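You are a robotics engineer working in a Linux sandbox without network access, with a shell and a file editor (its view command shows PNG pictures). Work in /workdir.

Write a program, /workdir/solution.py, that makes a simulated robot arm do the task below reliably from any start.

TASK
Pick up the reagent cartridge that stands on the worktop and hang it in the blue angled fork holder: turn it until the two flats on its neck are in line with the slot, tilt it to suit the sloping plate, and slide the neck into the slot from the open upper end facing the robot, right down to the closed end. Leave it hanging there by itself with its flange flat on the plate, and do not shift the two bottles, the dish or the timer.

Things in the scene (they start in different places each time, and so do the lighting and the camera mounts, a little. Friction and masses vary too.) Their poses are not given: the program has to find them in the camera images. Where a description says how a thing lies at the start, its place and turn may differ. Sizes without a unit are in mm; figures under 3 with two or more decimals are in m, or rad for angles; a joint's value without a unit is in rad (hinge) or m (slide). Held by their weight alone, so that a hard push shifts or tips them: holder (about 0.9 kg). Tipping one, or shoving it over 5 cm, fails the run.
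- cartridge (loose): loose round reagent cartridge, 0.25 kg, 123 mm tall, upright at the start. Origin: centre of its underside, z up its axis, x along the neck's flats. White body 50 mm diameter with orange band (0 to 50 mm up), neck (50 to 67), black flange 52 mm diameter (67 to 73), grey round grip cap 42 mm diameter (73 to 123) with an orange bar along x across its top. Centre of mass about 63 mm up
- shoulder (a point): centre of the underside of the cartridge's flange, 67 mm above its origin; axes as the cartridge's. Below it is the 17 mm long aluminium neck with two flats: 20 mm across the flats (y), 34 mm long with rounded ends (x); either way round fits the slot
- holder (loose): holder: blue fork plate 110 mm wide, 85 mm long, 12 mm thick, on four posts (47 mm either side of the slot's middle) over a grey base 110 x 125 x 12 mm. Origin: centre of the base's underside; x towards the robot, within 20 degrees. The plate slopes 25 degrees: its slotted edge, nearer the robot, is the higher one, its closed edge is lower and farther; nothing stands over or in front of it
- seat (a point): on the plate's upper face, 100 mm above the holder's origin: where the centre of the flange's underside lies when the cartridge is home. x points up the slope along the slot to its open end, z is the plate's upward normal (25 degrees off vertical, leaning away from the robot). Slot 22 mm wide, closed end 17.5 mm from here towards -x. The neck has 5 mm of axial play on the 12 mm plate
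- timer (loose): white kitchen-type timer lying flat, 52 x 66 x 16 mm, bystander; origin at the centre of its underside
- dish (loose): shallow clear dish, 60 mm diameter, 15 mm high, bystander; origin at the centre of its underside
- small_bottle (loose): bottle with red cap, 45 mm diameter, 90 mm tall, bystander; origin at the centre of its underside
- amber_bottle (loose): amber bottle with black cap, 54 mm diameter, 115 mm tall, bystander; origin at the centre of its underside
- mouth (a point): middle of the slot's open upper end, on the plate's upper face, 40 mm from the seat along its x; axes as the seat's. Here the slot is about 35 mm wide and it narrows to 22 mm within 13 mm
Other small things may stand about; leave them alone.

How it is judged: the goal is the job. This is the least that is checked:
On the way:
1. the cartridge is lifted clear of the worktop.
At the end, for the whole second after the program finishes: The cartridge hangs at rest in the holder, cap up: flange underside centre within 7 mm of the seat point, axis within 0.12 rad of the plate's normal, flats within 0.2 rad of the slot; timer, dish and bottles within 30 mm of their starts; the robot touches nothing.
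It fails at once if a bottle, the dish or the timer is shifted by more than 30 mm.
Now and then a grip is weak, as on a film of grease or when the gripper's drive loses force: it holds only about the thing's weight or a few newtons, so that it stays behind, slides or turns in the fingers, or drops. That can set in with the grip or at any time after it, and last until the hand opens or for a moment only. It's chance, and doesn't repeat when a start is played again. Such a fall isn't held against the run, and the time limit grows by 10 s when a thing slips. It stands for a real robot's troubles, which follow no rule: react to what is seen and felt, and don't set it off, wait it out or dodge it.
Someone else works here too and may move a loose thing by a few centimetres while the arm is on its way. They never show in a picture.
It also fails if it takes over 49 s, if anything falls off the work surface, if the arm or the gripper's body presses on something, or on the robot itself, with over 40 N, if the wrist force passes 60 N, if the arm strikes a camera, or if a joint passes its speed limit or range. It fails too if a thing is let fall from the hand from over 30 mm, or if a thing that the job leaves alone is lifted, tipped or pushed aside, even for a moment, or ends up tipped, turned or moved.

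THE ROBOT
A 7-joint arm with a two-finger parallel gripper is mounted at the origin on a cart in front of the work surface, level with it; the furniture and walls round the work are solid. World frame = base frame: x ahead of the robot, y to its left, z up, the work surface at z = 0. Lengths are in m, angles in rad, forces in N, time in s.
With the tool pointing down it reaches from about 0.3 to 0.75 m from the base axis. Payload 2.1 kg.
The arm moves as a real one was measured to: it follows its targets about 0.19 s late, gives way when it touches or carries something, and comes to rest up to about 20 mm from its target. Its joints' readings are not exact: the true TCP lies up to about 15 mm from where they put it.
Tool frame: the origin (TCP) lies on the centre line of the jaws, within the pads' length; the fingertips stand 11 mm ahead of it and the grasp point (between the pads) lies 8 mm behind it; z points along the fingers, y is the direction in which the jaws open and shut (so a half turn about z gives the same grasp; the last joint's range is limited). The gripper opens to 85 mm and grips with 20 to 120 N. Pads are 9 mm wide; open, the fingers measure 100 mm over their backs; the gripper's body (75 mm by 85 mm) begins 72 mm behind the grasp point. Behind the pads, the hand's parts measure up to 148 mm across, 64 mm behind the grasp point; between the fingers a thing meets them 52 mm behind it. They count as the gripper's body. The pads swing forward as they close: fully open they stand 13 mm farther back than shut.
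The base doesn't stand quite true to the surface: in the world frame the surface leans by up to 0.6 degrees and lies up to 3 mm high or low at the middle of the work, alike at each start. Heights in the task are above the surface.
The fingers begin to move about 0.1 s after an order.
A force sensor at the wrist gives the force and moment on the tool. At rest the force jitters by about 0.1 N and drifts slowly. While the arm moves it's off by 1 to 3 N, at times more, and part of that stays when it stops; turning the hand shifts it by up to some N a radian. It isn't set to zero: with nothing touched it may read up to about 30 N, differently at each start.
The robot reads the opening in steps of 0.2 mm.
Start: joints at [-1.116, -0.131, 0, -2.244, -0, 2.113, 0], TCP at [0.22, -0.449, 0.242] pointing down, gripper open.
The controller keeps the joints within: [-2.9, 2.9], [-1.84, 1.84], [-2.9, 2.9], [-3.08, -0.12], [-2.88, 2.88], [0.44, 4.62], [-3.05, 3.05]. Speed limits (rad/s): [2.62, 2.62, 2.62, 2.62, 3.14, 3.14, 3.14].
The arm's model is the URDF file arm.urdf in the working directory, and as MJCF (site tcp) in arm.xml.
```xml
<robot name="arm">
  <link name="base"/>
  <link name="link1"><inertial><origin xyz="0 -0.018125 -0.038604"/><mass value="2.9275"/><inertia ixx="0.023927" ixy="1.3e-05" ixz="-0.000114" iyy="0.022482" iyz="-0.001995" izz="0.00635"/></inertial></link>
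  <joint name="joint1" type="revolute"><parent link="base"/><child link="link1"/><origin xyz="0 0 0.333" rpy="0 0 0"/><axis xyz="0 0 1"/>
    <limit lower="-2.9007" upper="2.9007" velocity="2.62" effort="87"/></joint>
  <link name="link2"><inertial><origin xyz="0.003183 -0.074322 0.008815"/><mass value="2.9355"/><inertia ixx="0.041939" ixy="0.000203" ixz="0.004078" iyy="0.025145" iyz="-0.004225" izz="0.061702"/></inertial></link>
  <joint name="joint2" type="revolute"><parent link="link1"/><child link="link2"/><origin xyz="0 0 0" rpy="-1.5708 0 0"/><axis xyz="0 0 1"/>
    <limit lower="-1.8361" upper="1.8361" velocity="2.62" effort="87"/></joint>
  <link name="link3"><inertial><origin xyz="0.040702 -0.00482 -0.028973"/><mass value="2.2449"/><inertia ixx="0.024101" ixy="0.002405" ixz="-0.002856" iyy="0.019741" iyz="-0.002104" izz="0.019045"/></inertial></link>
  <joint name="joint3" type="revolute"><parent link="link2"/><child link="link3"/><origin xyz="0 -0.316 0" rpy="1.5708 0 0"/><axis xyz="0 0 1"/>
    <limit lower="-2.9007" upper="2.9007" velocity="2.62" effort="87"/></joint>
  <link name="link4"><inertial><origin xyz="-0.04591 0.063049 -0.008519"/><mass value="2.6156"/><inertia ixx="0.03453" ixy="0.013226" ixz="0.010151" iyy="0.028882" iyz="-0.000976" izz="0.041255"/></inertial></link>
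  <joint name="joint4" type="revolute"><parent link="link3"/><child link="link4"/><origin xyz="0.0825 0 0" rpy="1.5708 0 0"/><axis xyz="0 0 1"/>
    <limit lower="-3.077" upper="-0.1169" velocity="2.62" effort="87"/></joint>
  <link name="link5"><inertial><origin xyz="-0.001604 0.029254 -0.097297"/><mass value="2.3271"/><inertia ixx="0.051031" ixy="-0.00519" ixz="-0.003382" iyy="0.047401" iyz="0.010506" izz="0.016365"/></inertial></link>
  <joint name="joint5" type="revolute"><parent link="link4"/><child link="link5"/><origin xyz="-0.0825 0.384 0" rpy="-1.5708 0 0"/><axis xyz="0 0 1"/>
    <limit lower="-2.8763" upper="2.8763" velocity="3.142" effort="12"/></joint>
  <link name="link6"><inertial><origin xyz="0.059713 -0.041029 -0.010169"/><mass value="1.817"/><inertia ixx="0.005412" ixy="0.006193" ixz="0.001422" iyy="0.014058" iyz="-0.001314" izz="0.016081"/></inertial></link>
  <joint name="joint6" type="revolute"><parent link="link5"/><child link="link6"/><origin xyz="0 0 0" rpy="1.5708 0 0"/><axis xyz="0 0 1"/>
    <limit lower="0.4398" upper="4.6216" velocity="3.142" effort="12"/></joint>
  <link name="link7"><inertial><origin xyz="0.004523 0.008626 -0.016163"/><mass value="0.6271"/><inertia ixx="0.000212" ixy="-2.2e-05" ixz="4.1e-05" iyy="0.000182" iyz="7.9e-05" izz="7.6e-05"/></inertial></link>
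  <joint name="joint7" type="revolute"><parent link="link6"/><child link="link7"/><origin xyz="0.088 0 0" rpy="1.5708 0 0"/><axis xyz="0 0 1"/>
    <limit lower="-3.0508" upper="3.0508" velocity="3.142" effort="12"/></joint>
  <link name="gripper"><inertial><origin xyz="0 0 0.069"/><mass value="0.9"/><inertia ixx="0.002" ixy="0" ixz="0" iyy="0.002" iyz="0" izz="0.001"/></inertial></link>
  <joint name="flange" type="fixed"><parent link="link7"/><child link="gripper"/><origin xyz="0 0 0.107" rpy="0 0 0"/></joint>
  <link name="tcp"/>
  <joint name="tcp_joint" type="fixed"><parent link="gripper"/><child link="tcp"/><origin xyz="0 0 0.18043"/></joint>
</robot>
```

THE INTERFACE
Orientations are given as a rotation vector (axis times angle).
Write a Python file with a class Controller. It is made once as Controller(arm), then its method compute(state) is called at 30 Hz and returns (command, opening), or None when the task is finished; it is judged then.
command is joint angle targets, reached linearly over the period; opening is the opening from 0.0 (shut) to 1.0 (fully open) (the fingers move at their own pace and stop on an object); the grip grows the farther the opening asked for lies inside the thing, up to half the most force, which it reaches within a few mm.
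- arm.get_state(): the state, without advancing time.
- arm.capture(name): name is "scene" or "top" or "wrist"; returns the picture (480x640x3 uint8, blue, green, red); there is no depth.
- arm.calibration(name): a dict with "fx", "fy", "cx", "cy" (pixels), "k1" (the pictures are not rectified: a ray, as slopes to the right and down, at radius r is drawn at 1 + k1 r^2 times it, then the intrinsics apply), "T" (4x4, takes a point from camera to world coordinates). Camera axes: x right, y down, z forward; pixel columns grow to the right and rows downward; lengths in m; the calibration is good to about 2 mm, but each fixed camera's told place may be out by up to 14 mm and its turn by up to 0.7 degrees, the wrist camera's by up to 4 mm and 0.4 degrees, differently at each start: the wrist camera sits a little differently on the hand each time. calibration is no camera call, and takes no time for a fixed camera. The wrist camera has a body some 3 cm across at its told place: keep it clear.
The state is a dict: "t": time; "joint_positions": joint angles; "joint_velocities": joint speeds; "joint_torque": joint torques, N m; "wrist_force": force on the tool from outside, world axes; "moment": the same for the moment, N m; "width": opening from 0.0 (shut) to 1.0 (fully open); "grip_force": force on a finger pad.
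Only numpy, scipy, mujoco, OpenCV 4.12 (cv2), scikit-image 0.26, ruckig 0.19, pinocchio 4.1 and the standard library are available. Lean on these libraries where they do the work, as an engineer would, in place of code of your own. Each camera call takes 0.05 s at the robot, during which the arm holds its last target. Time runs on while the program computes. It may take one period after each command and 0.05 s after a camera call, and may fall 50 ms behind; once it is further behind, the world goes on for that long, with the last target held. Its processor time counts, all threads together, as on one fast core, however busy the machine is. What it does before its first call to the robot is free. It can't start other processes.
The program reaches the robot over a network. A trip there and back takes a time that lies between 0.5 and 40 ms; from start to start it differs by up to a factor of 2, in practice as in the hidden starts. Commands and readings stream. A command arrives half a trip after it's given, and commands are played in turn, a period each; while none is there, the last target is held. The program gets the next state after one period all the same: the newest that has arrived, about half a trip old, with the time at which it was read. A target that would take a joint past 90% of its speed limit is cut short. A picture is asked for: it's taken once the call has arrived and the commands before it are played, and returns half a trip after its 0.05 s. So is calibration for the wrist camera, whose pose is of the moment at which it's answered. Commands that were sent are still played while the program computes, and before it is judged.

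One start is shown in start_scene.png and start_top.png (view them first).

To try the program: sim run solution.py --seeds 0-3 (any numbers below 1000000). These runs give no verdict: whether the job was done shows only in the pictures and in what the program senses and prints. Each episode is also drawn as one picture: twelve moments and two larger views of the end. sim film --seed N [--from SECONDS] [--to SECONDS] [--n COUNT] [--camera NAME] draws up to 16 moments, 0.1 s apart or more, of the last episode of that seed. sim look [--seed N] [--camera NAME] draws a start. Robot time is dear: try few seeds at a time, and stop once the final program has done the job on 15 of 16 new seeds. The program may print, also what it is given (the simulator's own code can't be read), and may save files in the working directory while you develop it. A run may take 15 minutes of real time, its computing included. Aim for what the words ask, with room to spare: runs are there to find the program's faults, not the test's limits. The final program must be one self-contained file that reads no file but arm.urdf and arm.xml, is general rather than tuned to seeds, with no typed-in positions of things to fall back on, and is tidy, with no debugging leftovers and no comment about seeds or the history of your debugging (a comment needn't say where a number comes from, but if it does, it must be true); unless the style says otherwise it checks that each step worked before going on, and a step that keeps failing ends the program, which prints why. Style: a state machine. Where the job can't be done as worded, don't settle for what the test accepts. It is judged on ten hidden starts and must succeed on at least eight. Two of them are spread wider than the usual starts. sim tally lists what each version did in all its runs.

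View /workdir/start_scene.png

View /workdir/start_top.png

```bash
cd /workdir; ls -la; cat arm.xml; sim --help; nproc; which python python3
```

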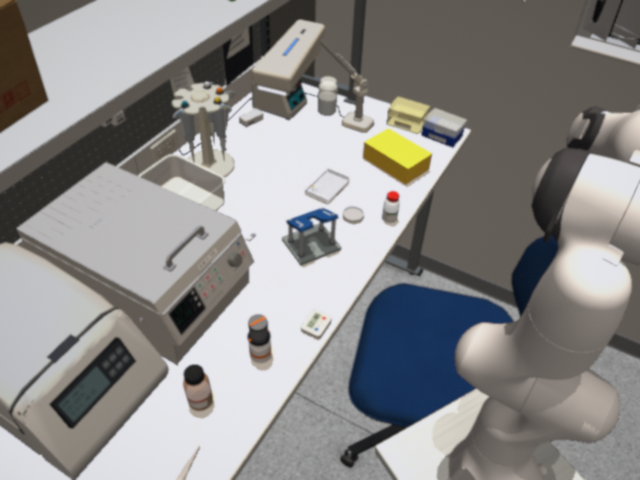

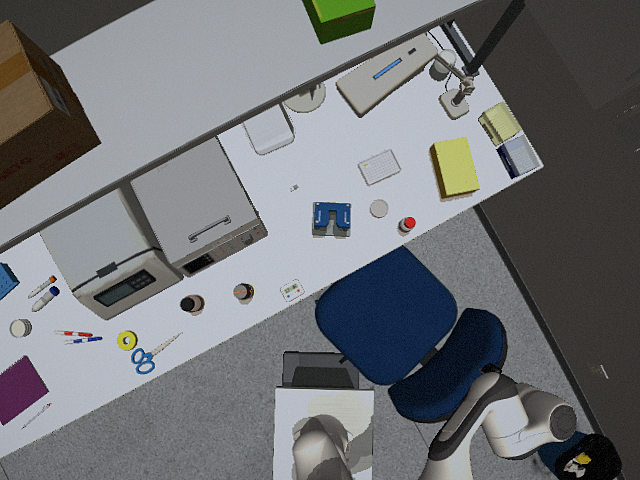

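```text
total 936
drwxr-xr-x  3 agent agent   4096 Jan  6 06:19 .
drwxr-xr-x 23 root  root    4096 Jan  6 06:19 ..
-rw-r--r--  1 agent agent   3549 Jan  1  1970 arm.urdf
-rw-r--r--  1 agent agent   2520 Jan  1  1970 arm.xml
drwxr-xr-x  2 agent agent   4096 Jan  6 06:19 pics
-rw-r--r--  1 agent agent 359885 Jan  1  1970 start_scene.png
-rw-r--r--  1 agent agent 574299 Jan  1  1970 start_top.png
<mujoco model="arm">
  <compiler angle="radian" eulerseq="XYZ"/>
  <worldbody>
    <body name="link1" pos="0 0 0.333" euler="0 0 0">
      <joint name="joint1" axis="0 0 1" range="-2.9007 2.9007" armature="0.159"/>
      <inertial pos="0 -0.018125 -0.038604" mass="2.9275" fullinertia="0.023927 0.022482 0.00635 1.3e-05 -0.000114 -0.001995"/>
      <body name="link2" pos="0 0 0" euler="-1.5708 0 0">
        <joint name="joint2" axis="0 0 1" range="-1.8361 1.8361" armature="0.119"/>
        <inertial pos="0.003183 -0.074322 0.008815" mass="2.9355" fullinertia="0.041939 0.025145 0.061702 0.000203 0.004078 -0.004225"/>
        <body name="link3" pos="0 -0.316 0" euler="1.5708 0 0">
          <joint name="joint3" axis="0 0 1" range="-2.9007 2.9007" armature="0.101"/>
          <inertial pos="0.040702 -0.00482 -0.028973" mass="2.2449" fullinertia="0.024101 0.019741 0.019045 0.002405 -0.002856 -0.002104"/>
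          <body name="link4" pos="0.0825 0 0" euler="1.5708 0 0">
            <joint name="joint4" axis="0 0 1" range="-3.077 -0.1169" armature="0.0946"/>
            <inertial pos="-0.04591 0.063049 -0.008519" mass="2.6156" fullinertia="0.03453 0.028882 0.041255 0.013226 0.010151 -0.000976"/>
            <body name="link5" pos="-0.0825 0.384 0" euler="-1.5708 0 0">
              <joint name="joint5" axis="0 0 1" range="-2.8763 2.8763" armature="0.0529"/>
              <inertial pos="-0.001604 0.029254 -0.097297" mass="2.3271" fullinertia="0.051031 0.047401 0.016365 -0.00519 -0.003382 0.010506"/>
              <body name="link6" pos="0 0 0" euler="1.5708 0 0">
                <joint name="joint6" axis="0 0 1" range="0.4398 4.6216" armature="0.0323"/>
                <inertial pos="0.059713 -0.041029 -0.010169" mass="1.817" fullinertia="0.005412 0.014058 0.016081 0.006193 0.001422 -0.001314"/>
                <body name="link7" pos="0.088 0 0" euler="1.5708 0 0">
                  <joint name="joint7" axis="0 0 1" range="-3.0508 3.0508" armature="0.027"/>
                  <inertial pos="0.004523 0.008626 -0.016163" mass="0.6271" fullinertia="0.000212 0.000182 7.6e-05 -2.2e-05 4.1e-05 7.9e-05"/>
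                  <body name="gripper" pos="0 0 0.107" euler="0 0 0">
                    <inertial pos="0 0 0.069" mass="0.9" diaginertia="0.002 0.002 0.001"/>
                    <site name="tcp" pos="0 0 0.18043"/>
                  </body>
                </body>
              </body>
            </body>
          </body>
        </body>
      </body>
    </body>
  </worldbody>
</mujoco>usage: sim [-h] {run,look,film,tally} ...

positional arguments:
  {run,look,film,tally}

options:
  -h, --help            show this help message and exit
4
/bin/python
/bin/python3
```

```bash
cd /workdir; for c in run look film tally; do sim $c --help; done; ls pics; sim look --seed 1; sim look --seed 1 --camera wrist; ls pics
```

```text
usage: sim run [-h] [--seeds SEEDS] [--film] program

positional arguments:
  program

options:
  -h, --help     show this help message and exit
  --seeds SEEDS
  --film
usage: sim look [-h] [--seed SEED] [--camera CAMERA]

options:
  -h, --help       show this help message and exit
  --seed SEED
  --camera CAMERA
usage: sim film [-h] [--seed SEED] [--from START] [--to STOP] [--n N]
                [--camera CAMERA]

options:
  -h, --help       show this help message and exit
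  --seed SEED
  --from START
  --to STOP
  --n N
  --camera CAMERA
usage: sim tally [-h] [program]

positional arguments:
  program

options:
  -h, --help  show this help message and exit
picture: /workdir/pics/look_1.png
picture: /workdir/pics/look_2.png
look_1.png
look_2.png
```

View /workdir/pics/look_1.png

View /workdir/pics/look_2.png

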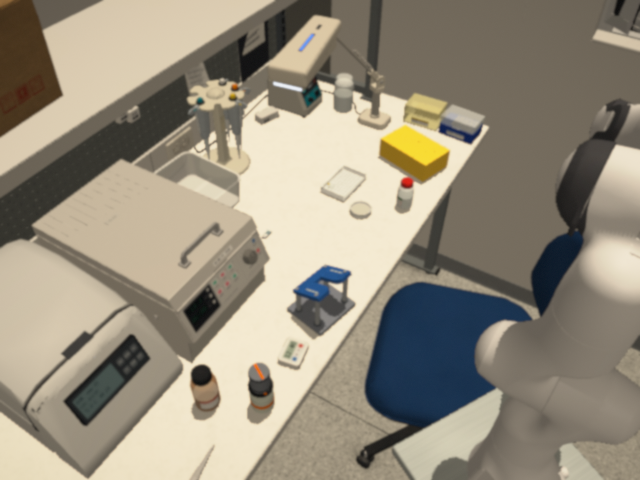

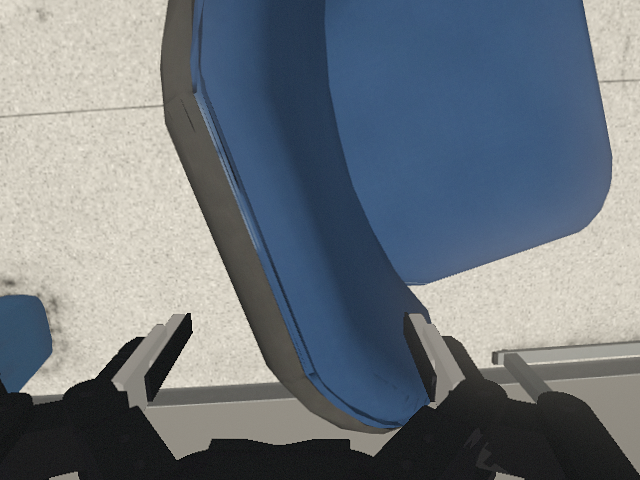

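```bash
cd /workdir; for s in 2 3 4 5 6 7 8 9 10 11 12 13; do sim look --seed $s --camera top; done; python -c "
import cv2,numpy as np
ims=[cv2.imread(f'pics/look_{i}.png')[130:400,130:490] for i in range(3,15)]
ims=[cv2.resize(i,None,fx=1.4,fy=1.4) for i in ims]
cv2.imwrite('m.png',np.vstack([np.hstack(ims[i*3:i*3+3]) for i in range(4)]))"
mkdir -p dev data
cat > dev/p0.py <<'E'
import numpy as np, pickle, time
class Controller:
    def __init__(s,arm):
        s.arm=arm
    def compute(s,st):
        print(st)
        for n in ['scene','top','wrist']:
            print(n,s.arm.calibration(n))
        import os; print(os.getcwd(), os.listdir('.'))
        return None
E
sim run dev/p0.py --seeds 0
```

View /workdir/m.png

```text
picture: /workdir/pics/look_3.png
picture: /workdir/pics/look_4.png
picture: /workdir/pics/look_5.png
picture: /workdir/pics/look_6.png
picture: /workdir/pics/look_7.png
picture: /workdir/pics/look_8.png
picture: /workdir/pics/look_9.png
picture: /workdir/pics/look_10.png
picture: /workdir/pics/look_11.png
picture: /workdir/pics/look_12.png
picture: /workdir/pics/look_13.png
picture: /workdir/pics/look_14.png
seed 0: ran (1.32 s)
  peaks (forces smoothed over 0.04 s; joint_speed as a share of its limit): {'wrist_N': 0.04, 'joint_speed': 0.0}
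  printed:
    {'t': 0.0, 'joint_positions': array([-1.11600843e+00, -1.25400238e-01,  1.62487811e-05, -2.24719142e+00,
           -3.63942049e-07,  2.11215351e+00,  1.61520036e-05]), 'joint_velocities': array([-9.30198156e-04, -8.98097668e-05, -6.67863551e-04,  1.44823877e-04,
            4.89249560e-04,  1.44134576e-03,  3.55763352e-04]), 'joint_torque': array([ 7.38051742e-02, -2.78602774e+01, -2.20746721e-02,  2.40448594e+01,
            6.84120119e-01,  2.65384171e+00, -5.59709169e-03]), 'wrist_force': array([  3.66562693,   7.09361443, -11.88488356]), 'moment': array([ 0.20155212, -0.01359058,  0.05147664]), 'grip_force': 0.0, 'width': 1.000304449648712}
    scene {'fx': 581.6781375402899, 'fy': 581.6781375402899, 'cx': 313.0015789901221, 'cy': 237.35444231132468, 'k1': -0.06912719533427343, 'T': array([[-0.51616859, -0.60418558,  0.60706653, -0.24302395],
           [-0.85629467,  0.37905558, -0.35082233,  0.52204253],
           [-0.01815016, -0.7009113 , -0.71301747,  1.09286869],
           [ 0.        ,  0.        ,  0.        ,  1.        ]])}
    top {'fx': 436.32367812431795, 'fy': 436.32367812431795, 'cx': 317.23292988458815, 'cy': 238.441877164725, 'k1': -0.10359331065914511, 'T': array([[-0.00302541, -0.99436135,  0.1060017 ,  0.51204167],
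           [-0.99997085,  0.0022651 , -0.00729223,  0.0729953 ],
           [ 0.007011  , -0.10602067, -0.99433921,  1.40779049],
           [ 0.        ,  0.        ,  0.        ,  1.        ]])}
    wrist {'fx': 430.1930651346965, 'fy': 430.1930651346965, 'cx': 319.0304308998711, 'cy': 240.62220466574846, 'k1': -0.028797992060558487, 'T': array([[ 8.98674532e-01,  4.23424172e-01,  1.14438006e-01,
             1.92054448e-01],
           [ 4.38615596e-01, -8.67149933e-01, -2.35939299e-01,
            -3.76350228e-01],
           [-6.67493305e-04,  2.62226933e-01, -9.65006005e-01,
             3.99333527e-01],
           [ 0.00000000e+00,  0.00000000e+00,  0.00000000e+00,
             1.00000000e+00]])}
    /workdir ['start_scene.png', 'dev', 'arm.xml', 'data', 'pics', 'arm.urdf', 'm.png', 'start_top.png']
1 run
```

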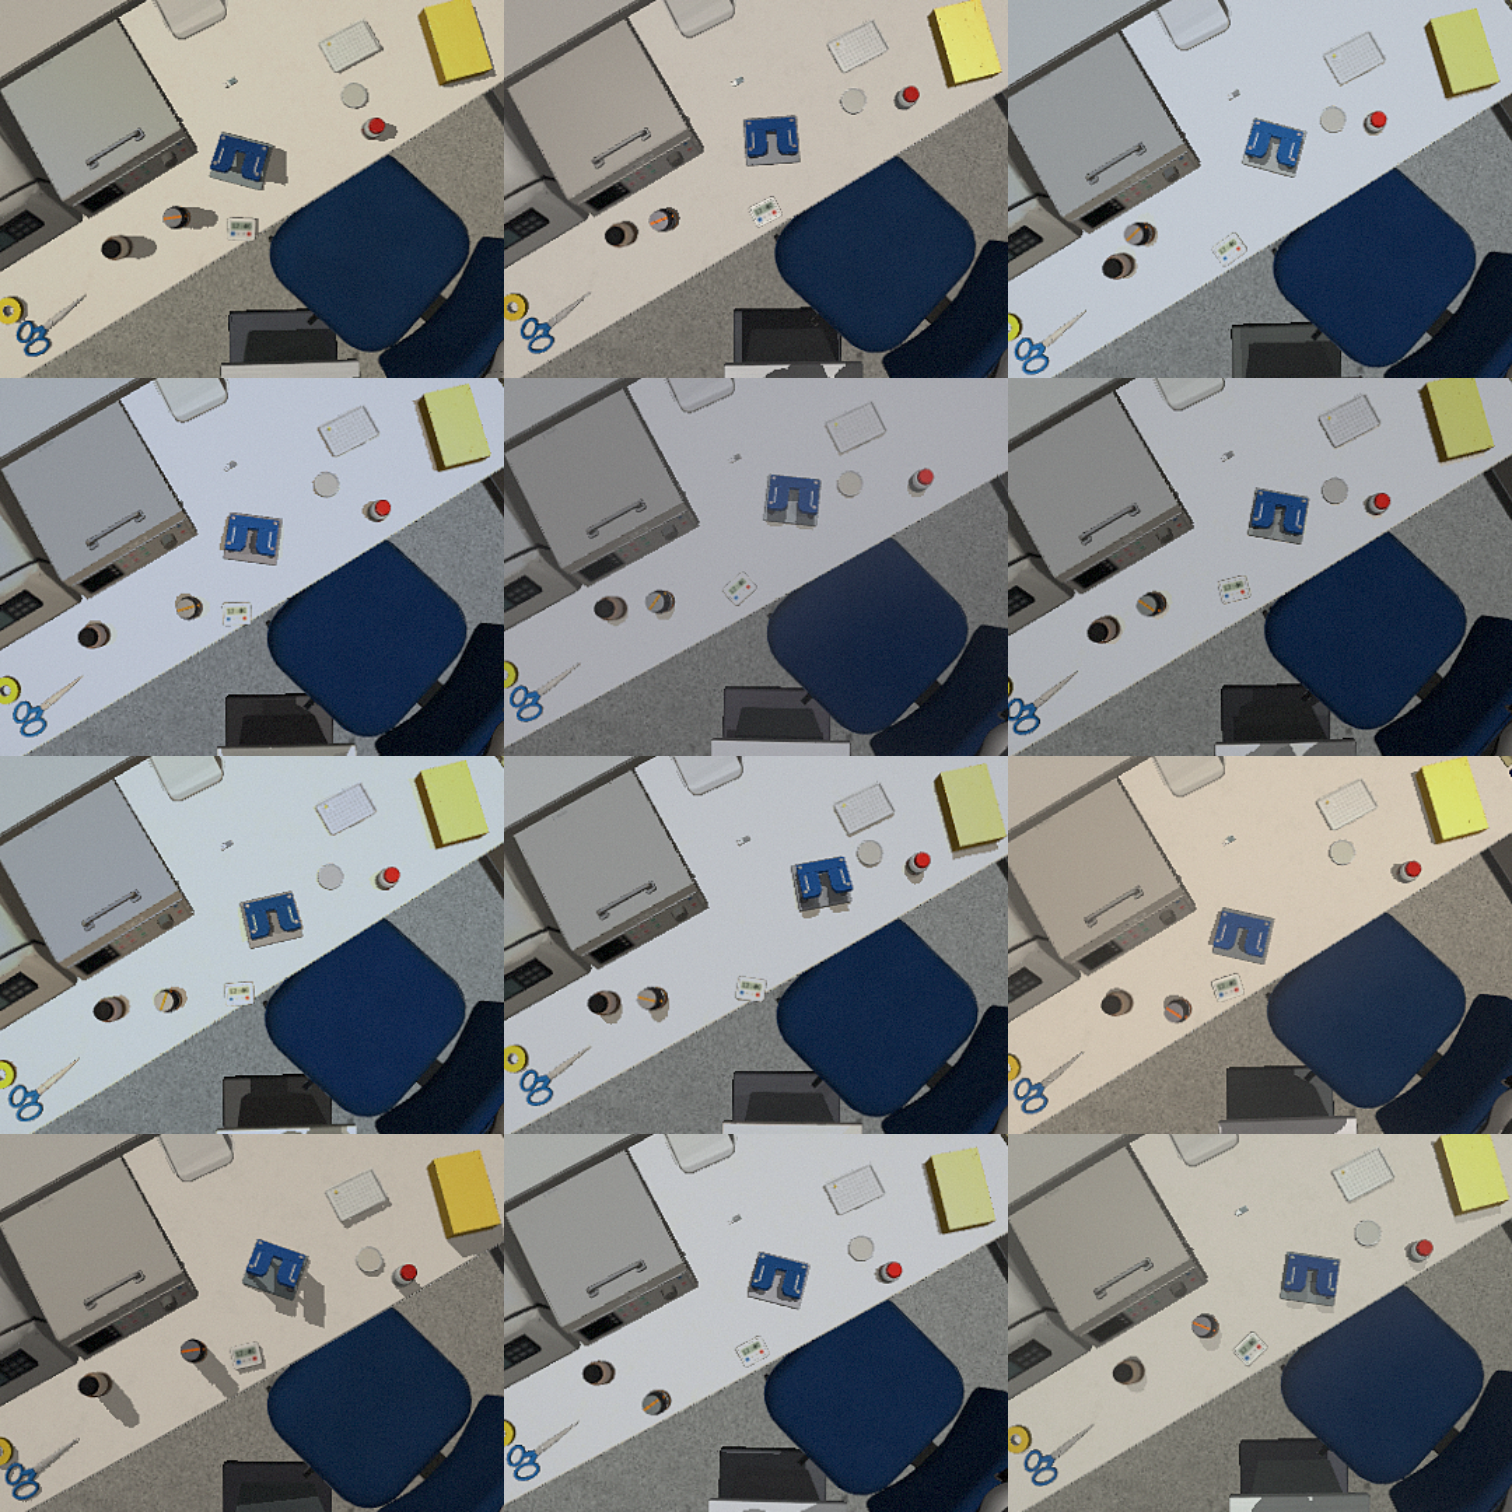

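```bash
cd /workdir; python -c "
import cv2,numpy as np
def ray(c,u,v):
    f,cx,cy,k,T=c
    d=np.array([(u-cx)/f,(v-cy)/f]);x=d.copy()
    for _ in range(10): x=d/(1+k*x@x)
    r=T[:3,:3]@np.r_[x,1];return T[:3,3],r/np.linalg.norm(r)
sc=(581.7,313,237.35,-.069,np.array([[-0.51616859, -0.60418558,  0.60706653, -0.24302395],[-0.85629467,  0.37905558, -0.35082233,  0.52204253],[-0.01815016, -0.7009113 , -0.71301747,  1.09286869]]))
tp=(436.3,317.2,238.4,-.1036,np.array([[-0.00302541, -0.99436135,  0.1060017 ,  0.51204167],[-0.99997085,  0.0022651 , -0.00729223,  0.0729953 ],[ 0.007011  , -0.10602067, -0.99433921,  1.40779049]]))
def tri(a,b):
    o1,d1=ray(sc,*a);o2,d2=ray(tp,*b)
    t=np.linalg.lstsq(np.c_[d1,-d2],o2-o1,rcond=None)[0]
    p,q=o1+t[0]*d1,o2+t[1]*d2
    return ((p+q)/2).round(3),np.linalg.norm(p-q).round(3)
print('cart',tri((258,322),(241,291)))
print('amber',tri((194,373),(187,304)))
print('red',tri((393,196),(409,222)))
print('holder',tri((312,218),(332,213)))
print('centr corner',tri((235,220),(257,221)),tri((157,303),(170,263)),tri((200,232),(229,218)))
print('timer',tri((316,322),(292,290)))
print('dish',tri((353,213),(379,208)))
a=cv2.imread('start_top.png');b=cv2.imread('start_scene.png')
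cv2.imwrite('m.png',np.vstack([cv2.resize(a[180:330,160:430],None,fx=5,fy=5,interpolation=cv2.INTER_CUBIC),cv2.resize(b[180:420,160:430],None,fx=5,fy=5,interpolation=cv2.INTER_CUBIC)]))
"
```

View /workdir/m.png

```text
cart (array([0.481, 0.274, 0.077]), np.float64(0.049))
amber (array([0.442, 0.442, 0.068]), np.float64(0.048))
red (array([ 0.698, -0.253,  0.024]), np.float64(0.048))
holder (array([ 0.723, -0.005,  0.048]), np.float64(0.051))
centr corner (array([0.681, 0.215, 0.19 ]), np.float64(0.043)) (array([0.561, 0.456, 0.182]), np.float64(0.056)) (array([0.691, 0.296, 0.186]), np.float64(0.04))
timer (array([ 0.483,  0.127, -0.033]), np.float64(0.046))
dish (array([ 0.757, -0.165, -0.042]), np.float64(0.043))
```

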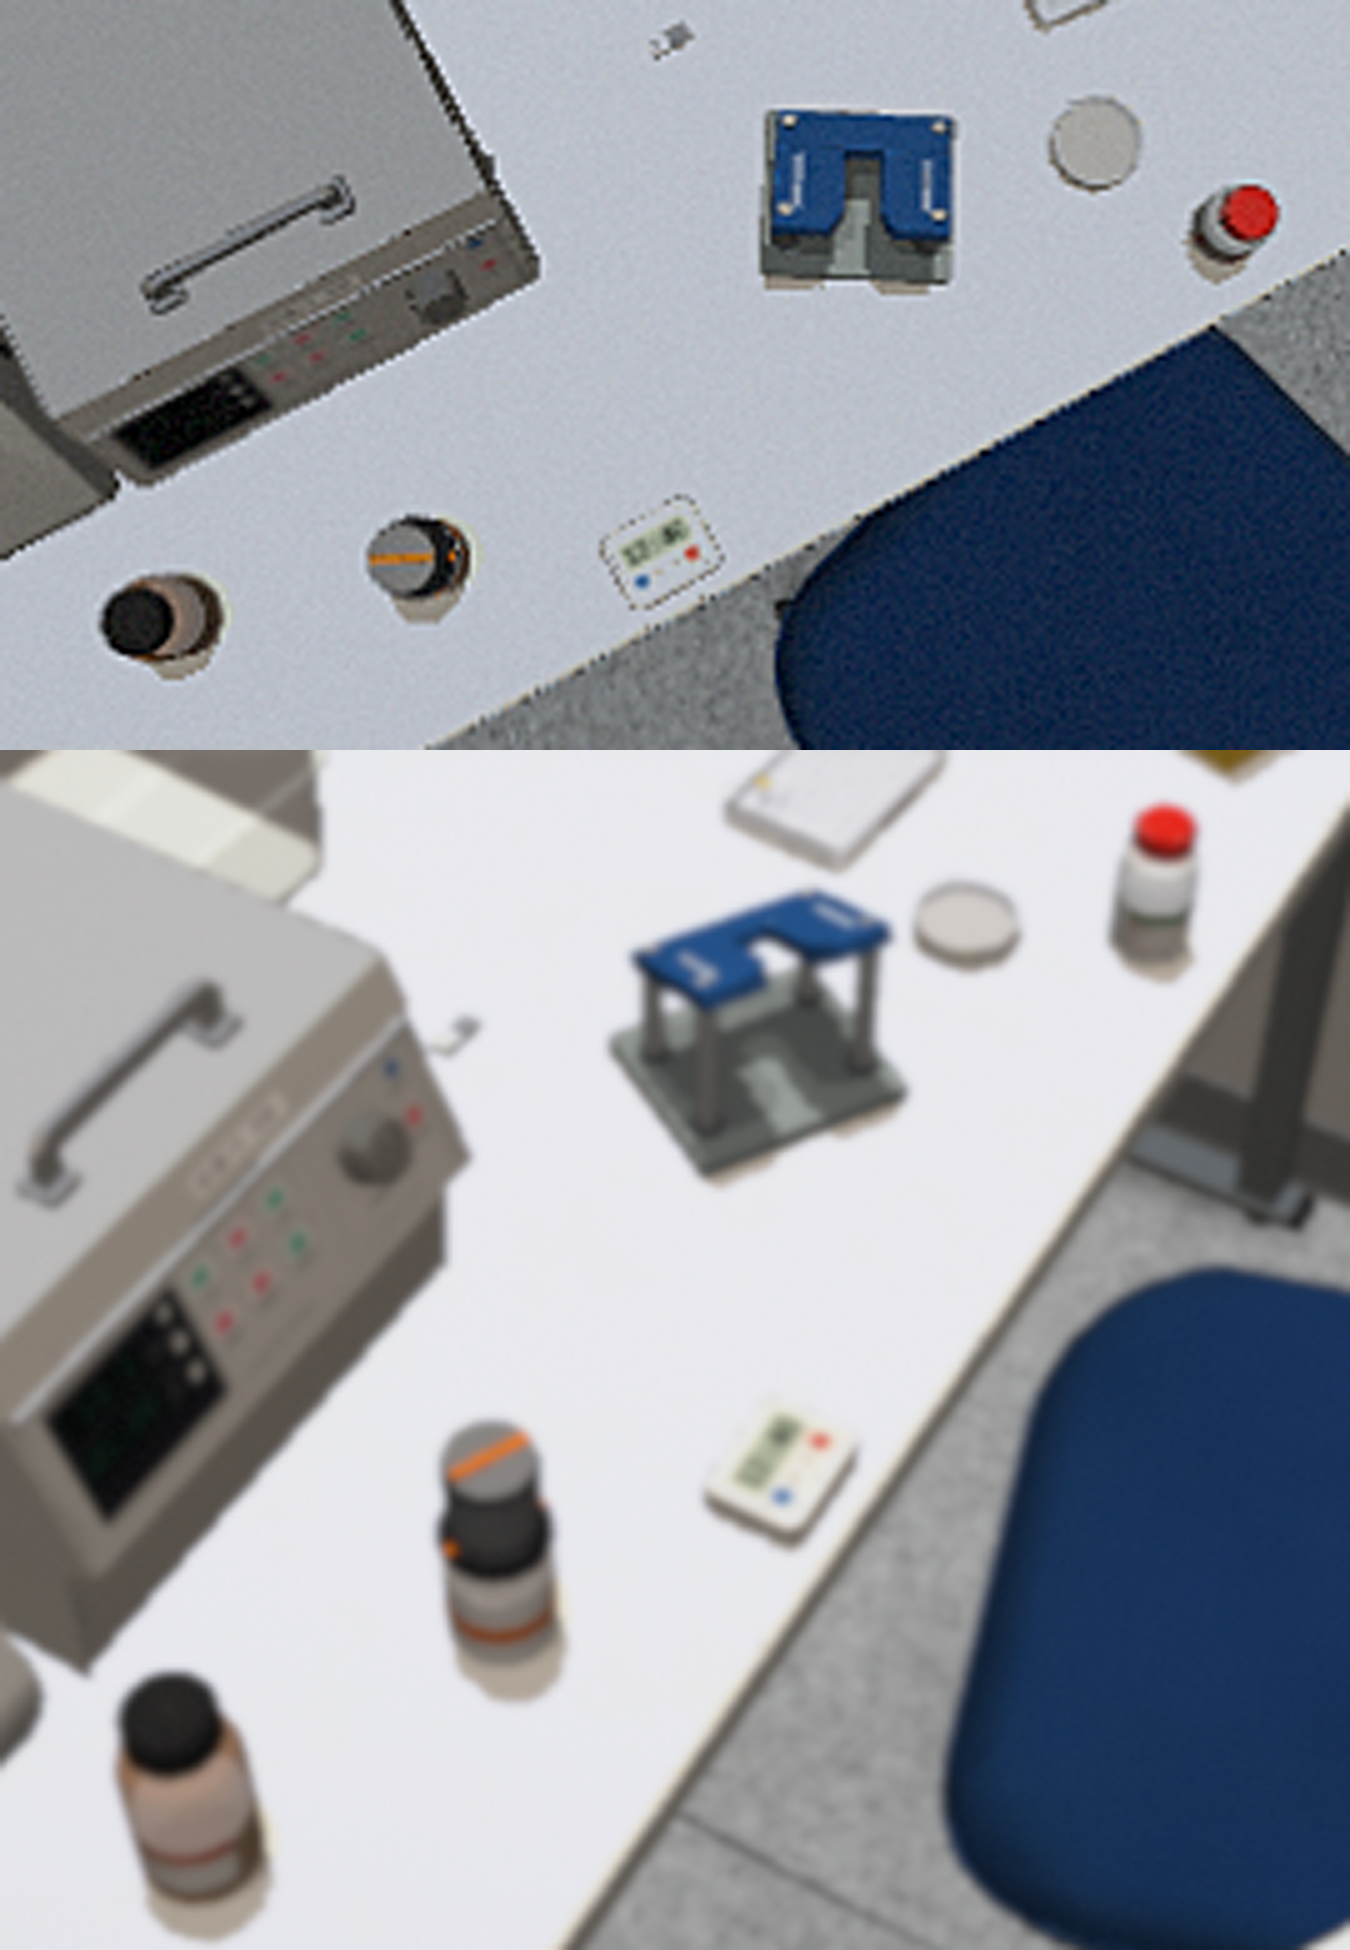

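```bash
cd /workdir; cat > dev/lib.py <<'E'
import numpy as np, cv2, mujoco
from scipy.spatial.transform import Rotation as Rot
M=mujoco.MjModel.from_xml_path('/workdir/arm.xml');D=mujoco.MjData(M)
def fk(q):
    D.qpos[:]=q;mujoco.mj_kinematics(M,D)
    T=np.eye(4);T[:3,:3]=D.site_xmat[0].reshape(3,3);T[:3,3]=D.site_xpos[0];return T
def jac(q):
    fk(q);mujoco.mj_comPos(M,D);J=np.zeros((6,7));mujoco.mj_jacSite(M,D,J[:3],J[3:],0);return J
def ik(T,q,n=60):
    q=q.copy()
    for _ in range(n):
        C=fk(q);e=np.r_[T[:3,3]-C[:3,3],Rot.from_matrix(T[:3,:3]@C[:3,:3].T).as_rotvec()]
        J=jac(q);J[:,2]=0
        d=J.T@np.linalg.solve(J@J.T+1e-4*np.eye(6),e);q+=d/max(1,abs(d).max()/.3)
    return q
def down(p,yaw):
    T=np.eye(4);T[:3,:3]=Rot.from_euler('z',yaw).as_matrix()@np.diag([1.,-1,-1]);T[:3,3]=p;return T
def rays(c,uv):
    d=(np.atleast_2d(uv)-[c['cx'],c['cy']])/[c['fx'],c['fy']];x=d.copy()
    for _ in range(10): x=d/(1+c['k1']*(x*x).sum(1,keepdims=True))
    return np.c_[x,np.ones(len(x))]
def onplane(c,uv,z):
    r=rays(c,uv)@c['T'][:3,:3].T;o=c['T'][:3,3];return o+r*((z-o[2])/r[:,2:])
def coarse(im,c):
    h=cv2.cvtColor(im,cv2.COLOR_BGR2HSV);out=[]
    for lo,hi,z,a in (((8,110,110),(24,255,255),.123,(10,90)),((100,90,60),(120,255,255),.1,(400,1300))):
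        n,l,s,ce=cv2.connectedComponentsWithStats(cv2.inRange(h,lo,hi))
        k=[(s[i,4],onplane(c,ce[i],z)[0]) for i in range(1,n) if a[0]<s[i,4]<a[1]]
        k=[x for x in k if .3<np.hypot(*x[1][:2])<.75 and x[1][0]>.25]
        print(k);out.append(max(k,key=lambda x:x[0])[1])
    return out
E
cat > dev/p1.py <<'E'
import sys;sys.path.insert(0,'/workdir/dev')
from lib import *
import pickle,time
class Controller:
    def __init__(s,arm):
        s.arm=arm;s.g=s.run();s.log=[];s.shots=[];s.op=1.
    def compute(s,st):
        s.st=st
        try: q=next(s.g)
        except StopIteration:
            pickle.dump((s.log,s.shots),open(f'/workdir/data/p1_{int(time.time()*10)}.pk','wb'));return None
        s.log.append((st,q.copy()));return q,s.op
    def shot(s,n):
        im=s.arm.capture(n);c=s.arm.calibration(n);s.shots.append((n,im,c,s.arm.get_state()));return im,c
    def go(s,T,dur,hold=1.):
        a=s.q;b=ik(T,a);print(b.round(2));N=int(dur*30)
        for i in range(1,N+1):
            u=i/N;s.q=a+(b-a)*u**3*(10-15*u+6*u*u);yield s.q
        for i in range(int(hold*30)): yield s.q
    def run(s):
        s.q=s.st['joint_positions'].copy()
        s.shot('scene');s.shot('wrist');c,h=coarse(*s.shot('top'))
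        yh=np.arctan2(h[1],h[0]);yc=np.arctan2(c[1],c[0])
        yield from s.go(down([h[0]-.02,h[1],.27],yh),2.5);s.shot('wrist')
        yield from s.go(down([h[0]+.01,h[1],.17],yh),1.5);s.shot('wrist')
        T=down([h[0]-.045,h[1],.17],yh);T[:3,:3]=Rot.from_rotvec(np.radians(25)*np.array([-np.sin(yh),np.cos(yh),0])).as_matrix()@T[:3,:3]
        yield from s.go(T,1.5);s.shot('wrist')
        yield from s.go(down([h[0]-.03,h[1],.19],yh+1.57),2);s.shot('wrist')
        yield from s.go(down([c[0],c[1],.26],yc),2.5);s.shot('wrist')
        yield from s.go(down([c[0],c[1],.165],yc),1.5);s.shot('wrist')
        s.op=.5
        for i in range(20): yield s.q
        s.shot('wrist')
E
sim run dev/p1.py --seeds 0-1; ls data pics
```

```text
seed 0: ran (20.48 s)
  peaks (forces smoothed over 0.04 s; joint_speed as a share of its limit): {'wrist_N': 0.95, 'joint_speed': 0.46}
  printed:
    [(np.int32(30), array([0.45052335, 0.20608122, 0.123     ]))]
    [(np.int32(745), array([ 0.63194112, -0.0361652 ,  0.1       ]))]
    [-0.06  0.18  0.   -1.78 -0.    1.96 -0.  ]
    [-0.06  0.36  0.   -1.79 -0.    2.15  0.  ]
    [-0.06  0.59  0.   -1.39 -0.    1.55 -0.  ]
    [-0.06  0.22  0.   -1.94 -0.    2.16 -1.57]
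    [ 0.43 -0.16  0.   -2.23 -0.    2.07 -0.  ]
    [ 0.43 -0.04  0.   -2.36 -0.    2.32  0.  ]
seed 1: ran (20.47 s)
  peaks (forces smoothed over 0.04 s; joint_speed as a share of its limit): {'wrist_N': 1.04, 'joint_speed': 0.46}
  printed:
    [(np.int32(37), array([0.34912227, 0.36095854, 0.123     ]))]
    [(np.int32(777), array([0.51102572, 0.13194625, 0.1       ]))]
    [ 0.26 -0.13  0.   -2.17 -0.    2.04  0.01]
    [ 0.25  0.07  0.   -2.21 -0.    2.27 -0.  ]
    [ 0.27  0.27  0.   -1.91  0.01  1.73  0.02]
    [ 0.27 -0.07  0.   -2.32 -0.    2.25 -1.55]
    [ 0.8  -0.14  0.   -2.21 -0.    2.07 -0.  ]
    [ 0.8  -0.02  0.   -2.33 -0.    2.31  0.  ]
seed 0 drawn, picture: /workdir/pics/film_3_0.png
seed 1 drawn, picture: /workdir/pics/film_3_1.png
2 run
data:
p1_17992165874.pk
p1_17992165877.pk

pics:
film_3_0.png
film_3_1.png
look_1.png
look_10.png
look_11.png
look_12.png
look_13.png
look_14.png
look_2.png
look_3.png
look_4.png
look_5.png
look_6.png
look_7.png
look_8.png
look_9.png
```

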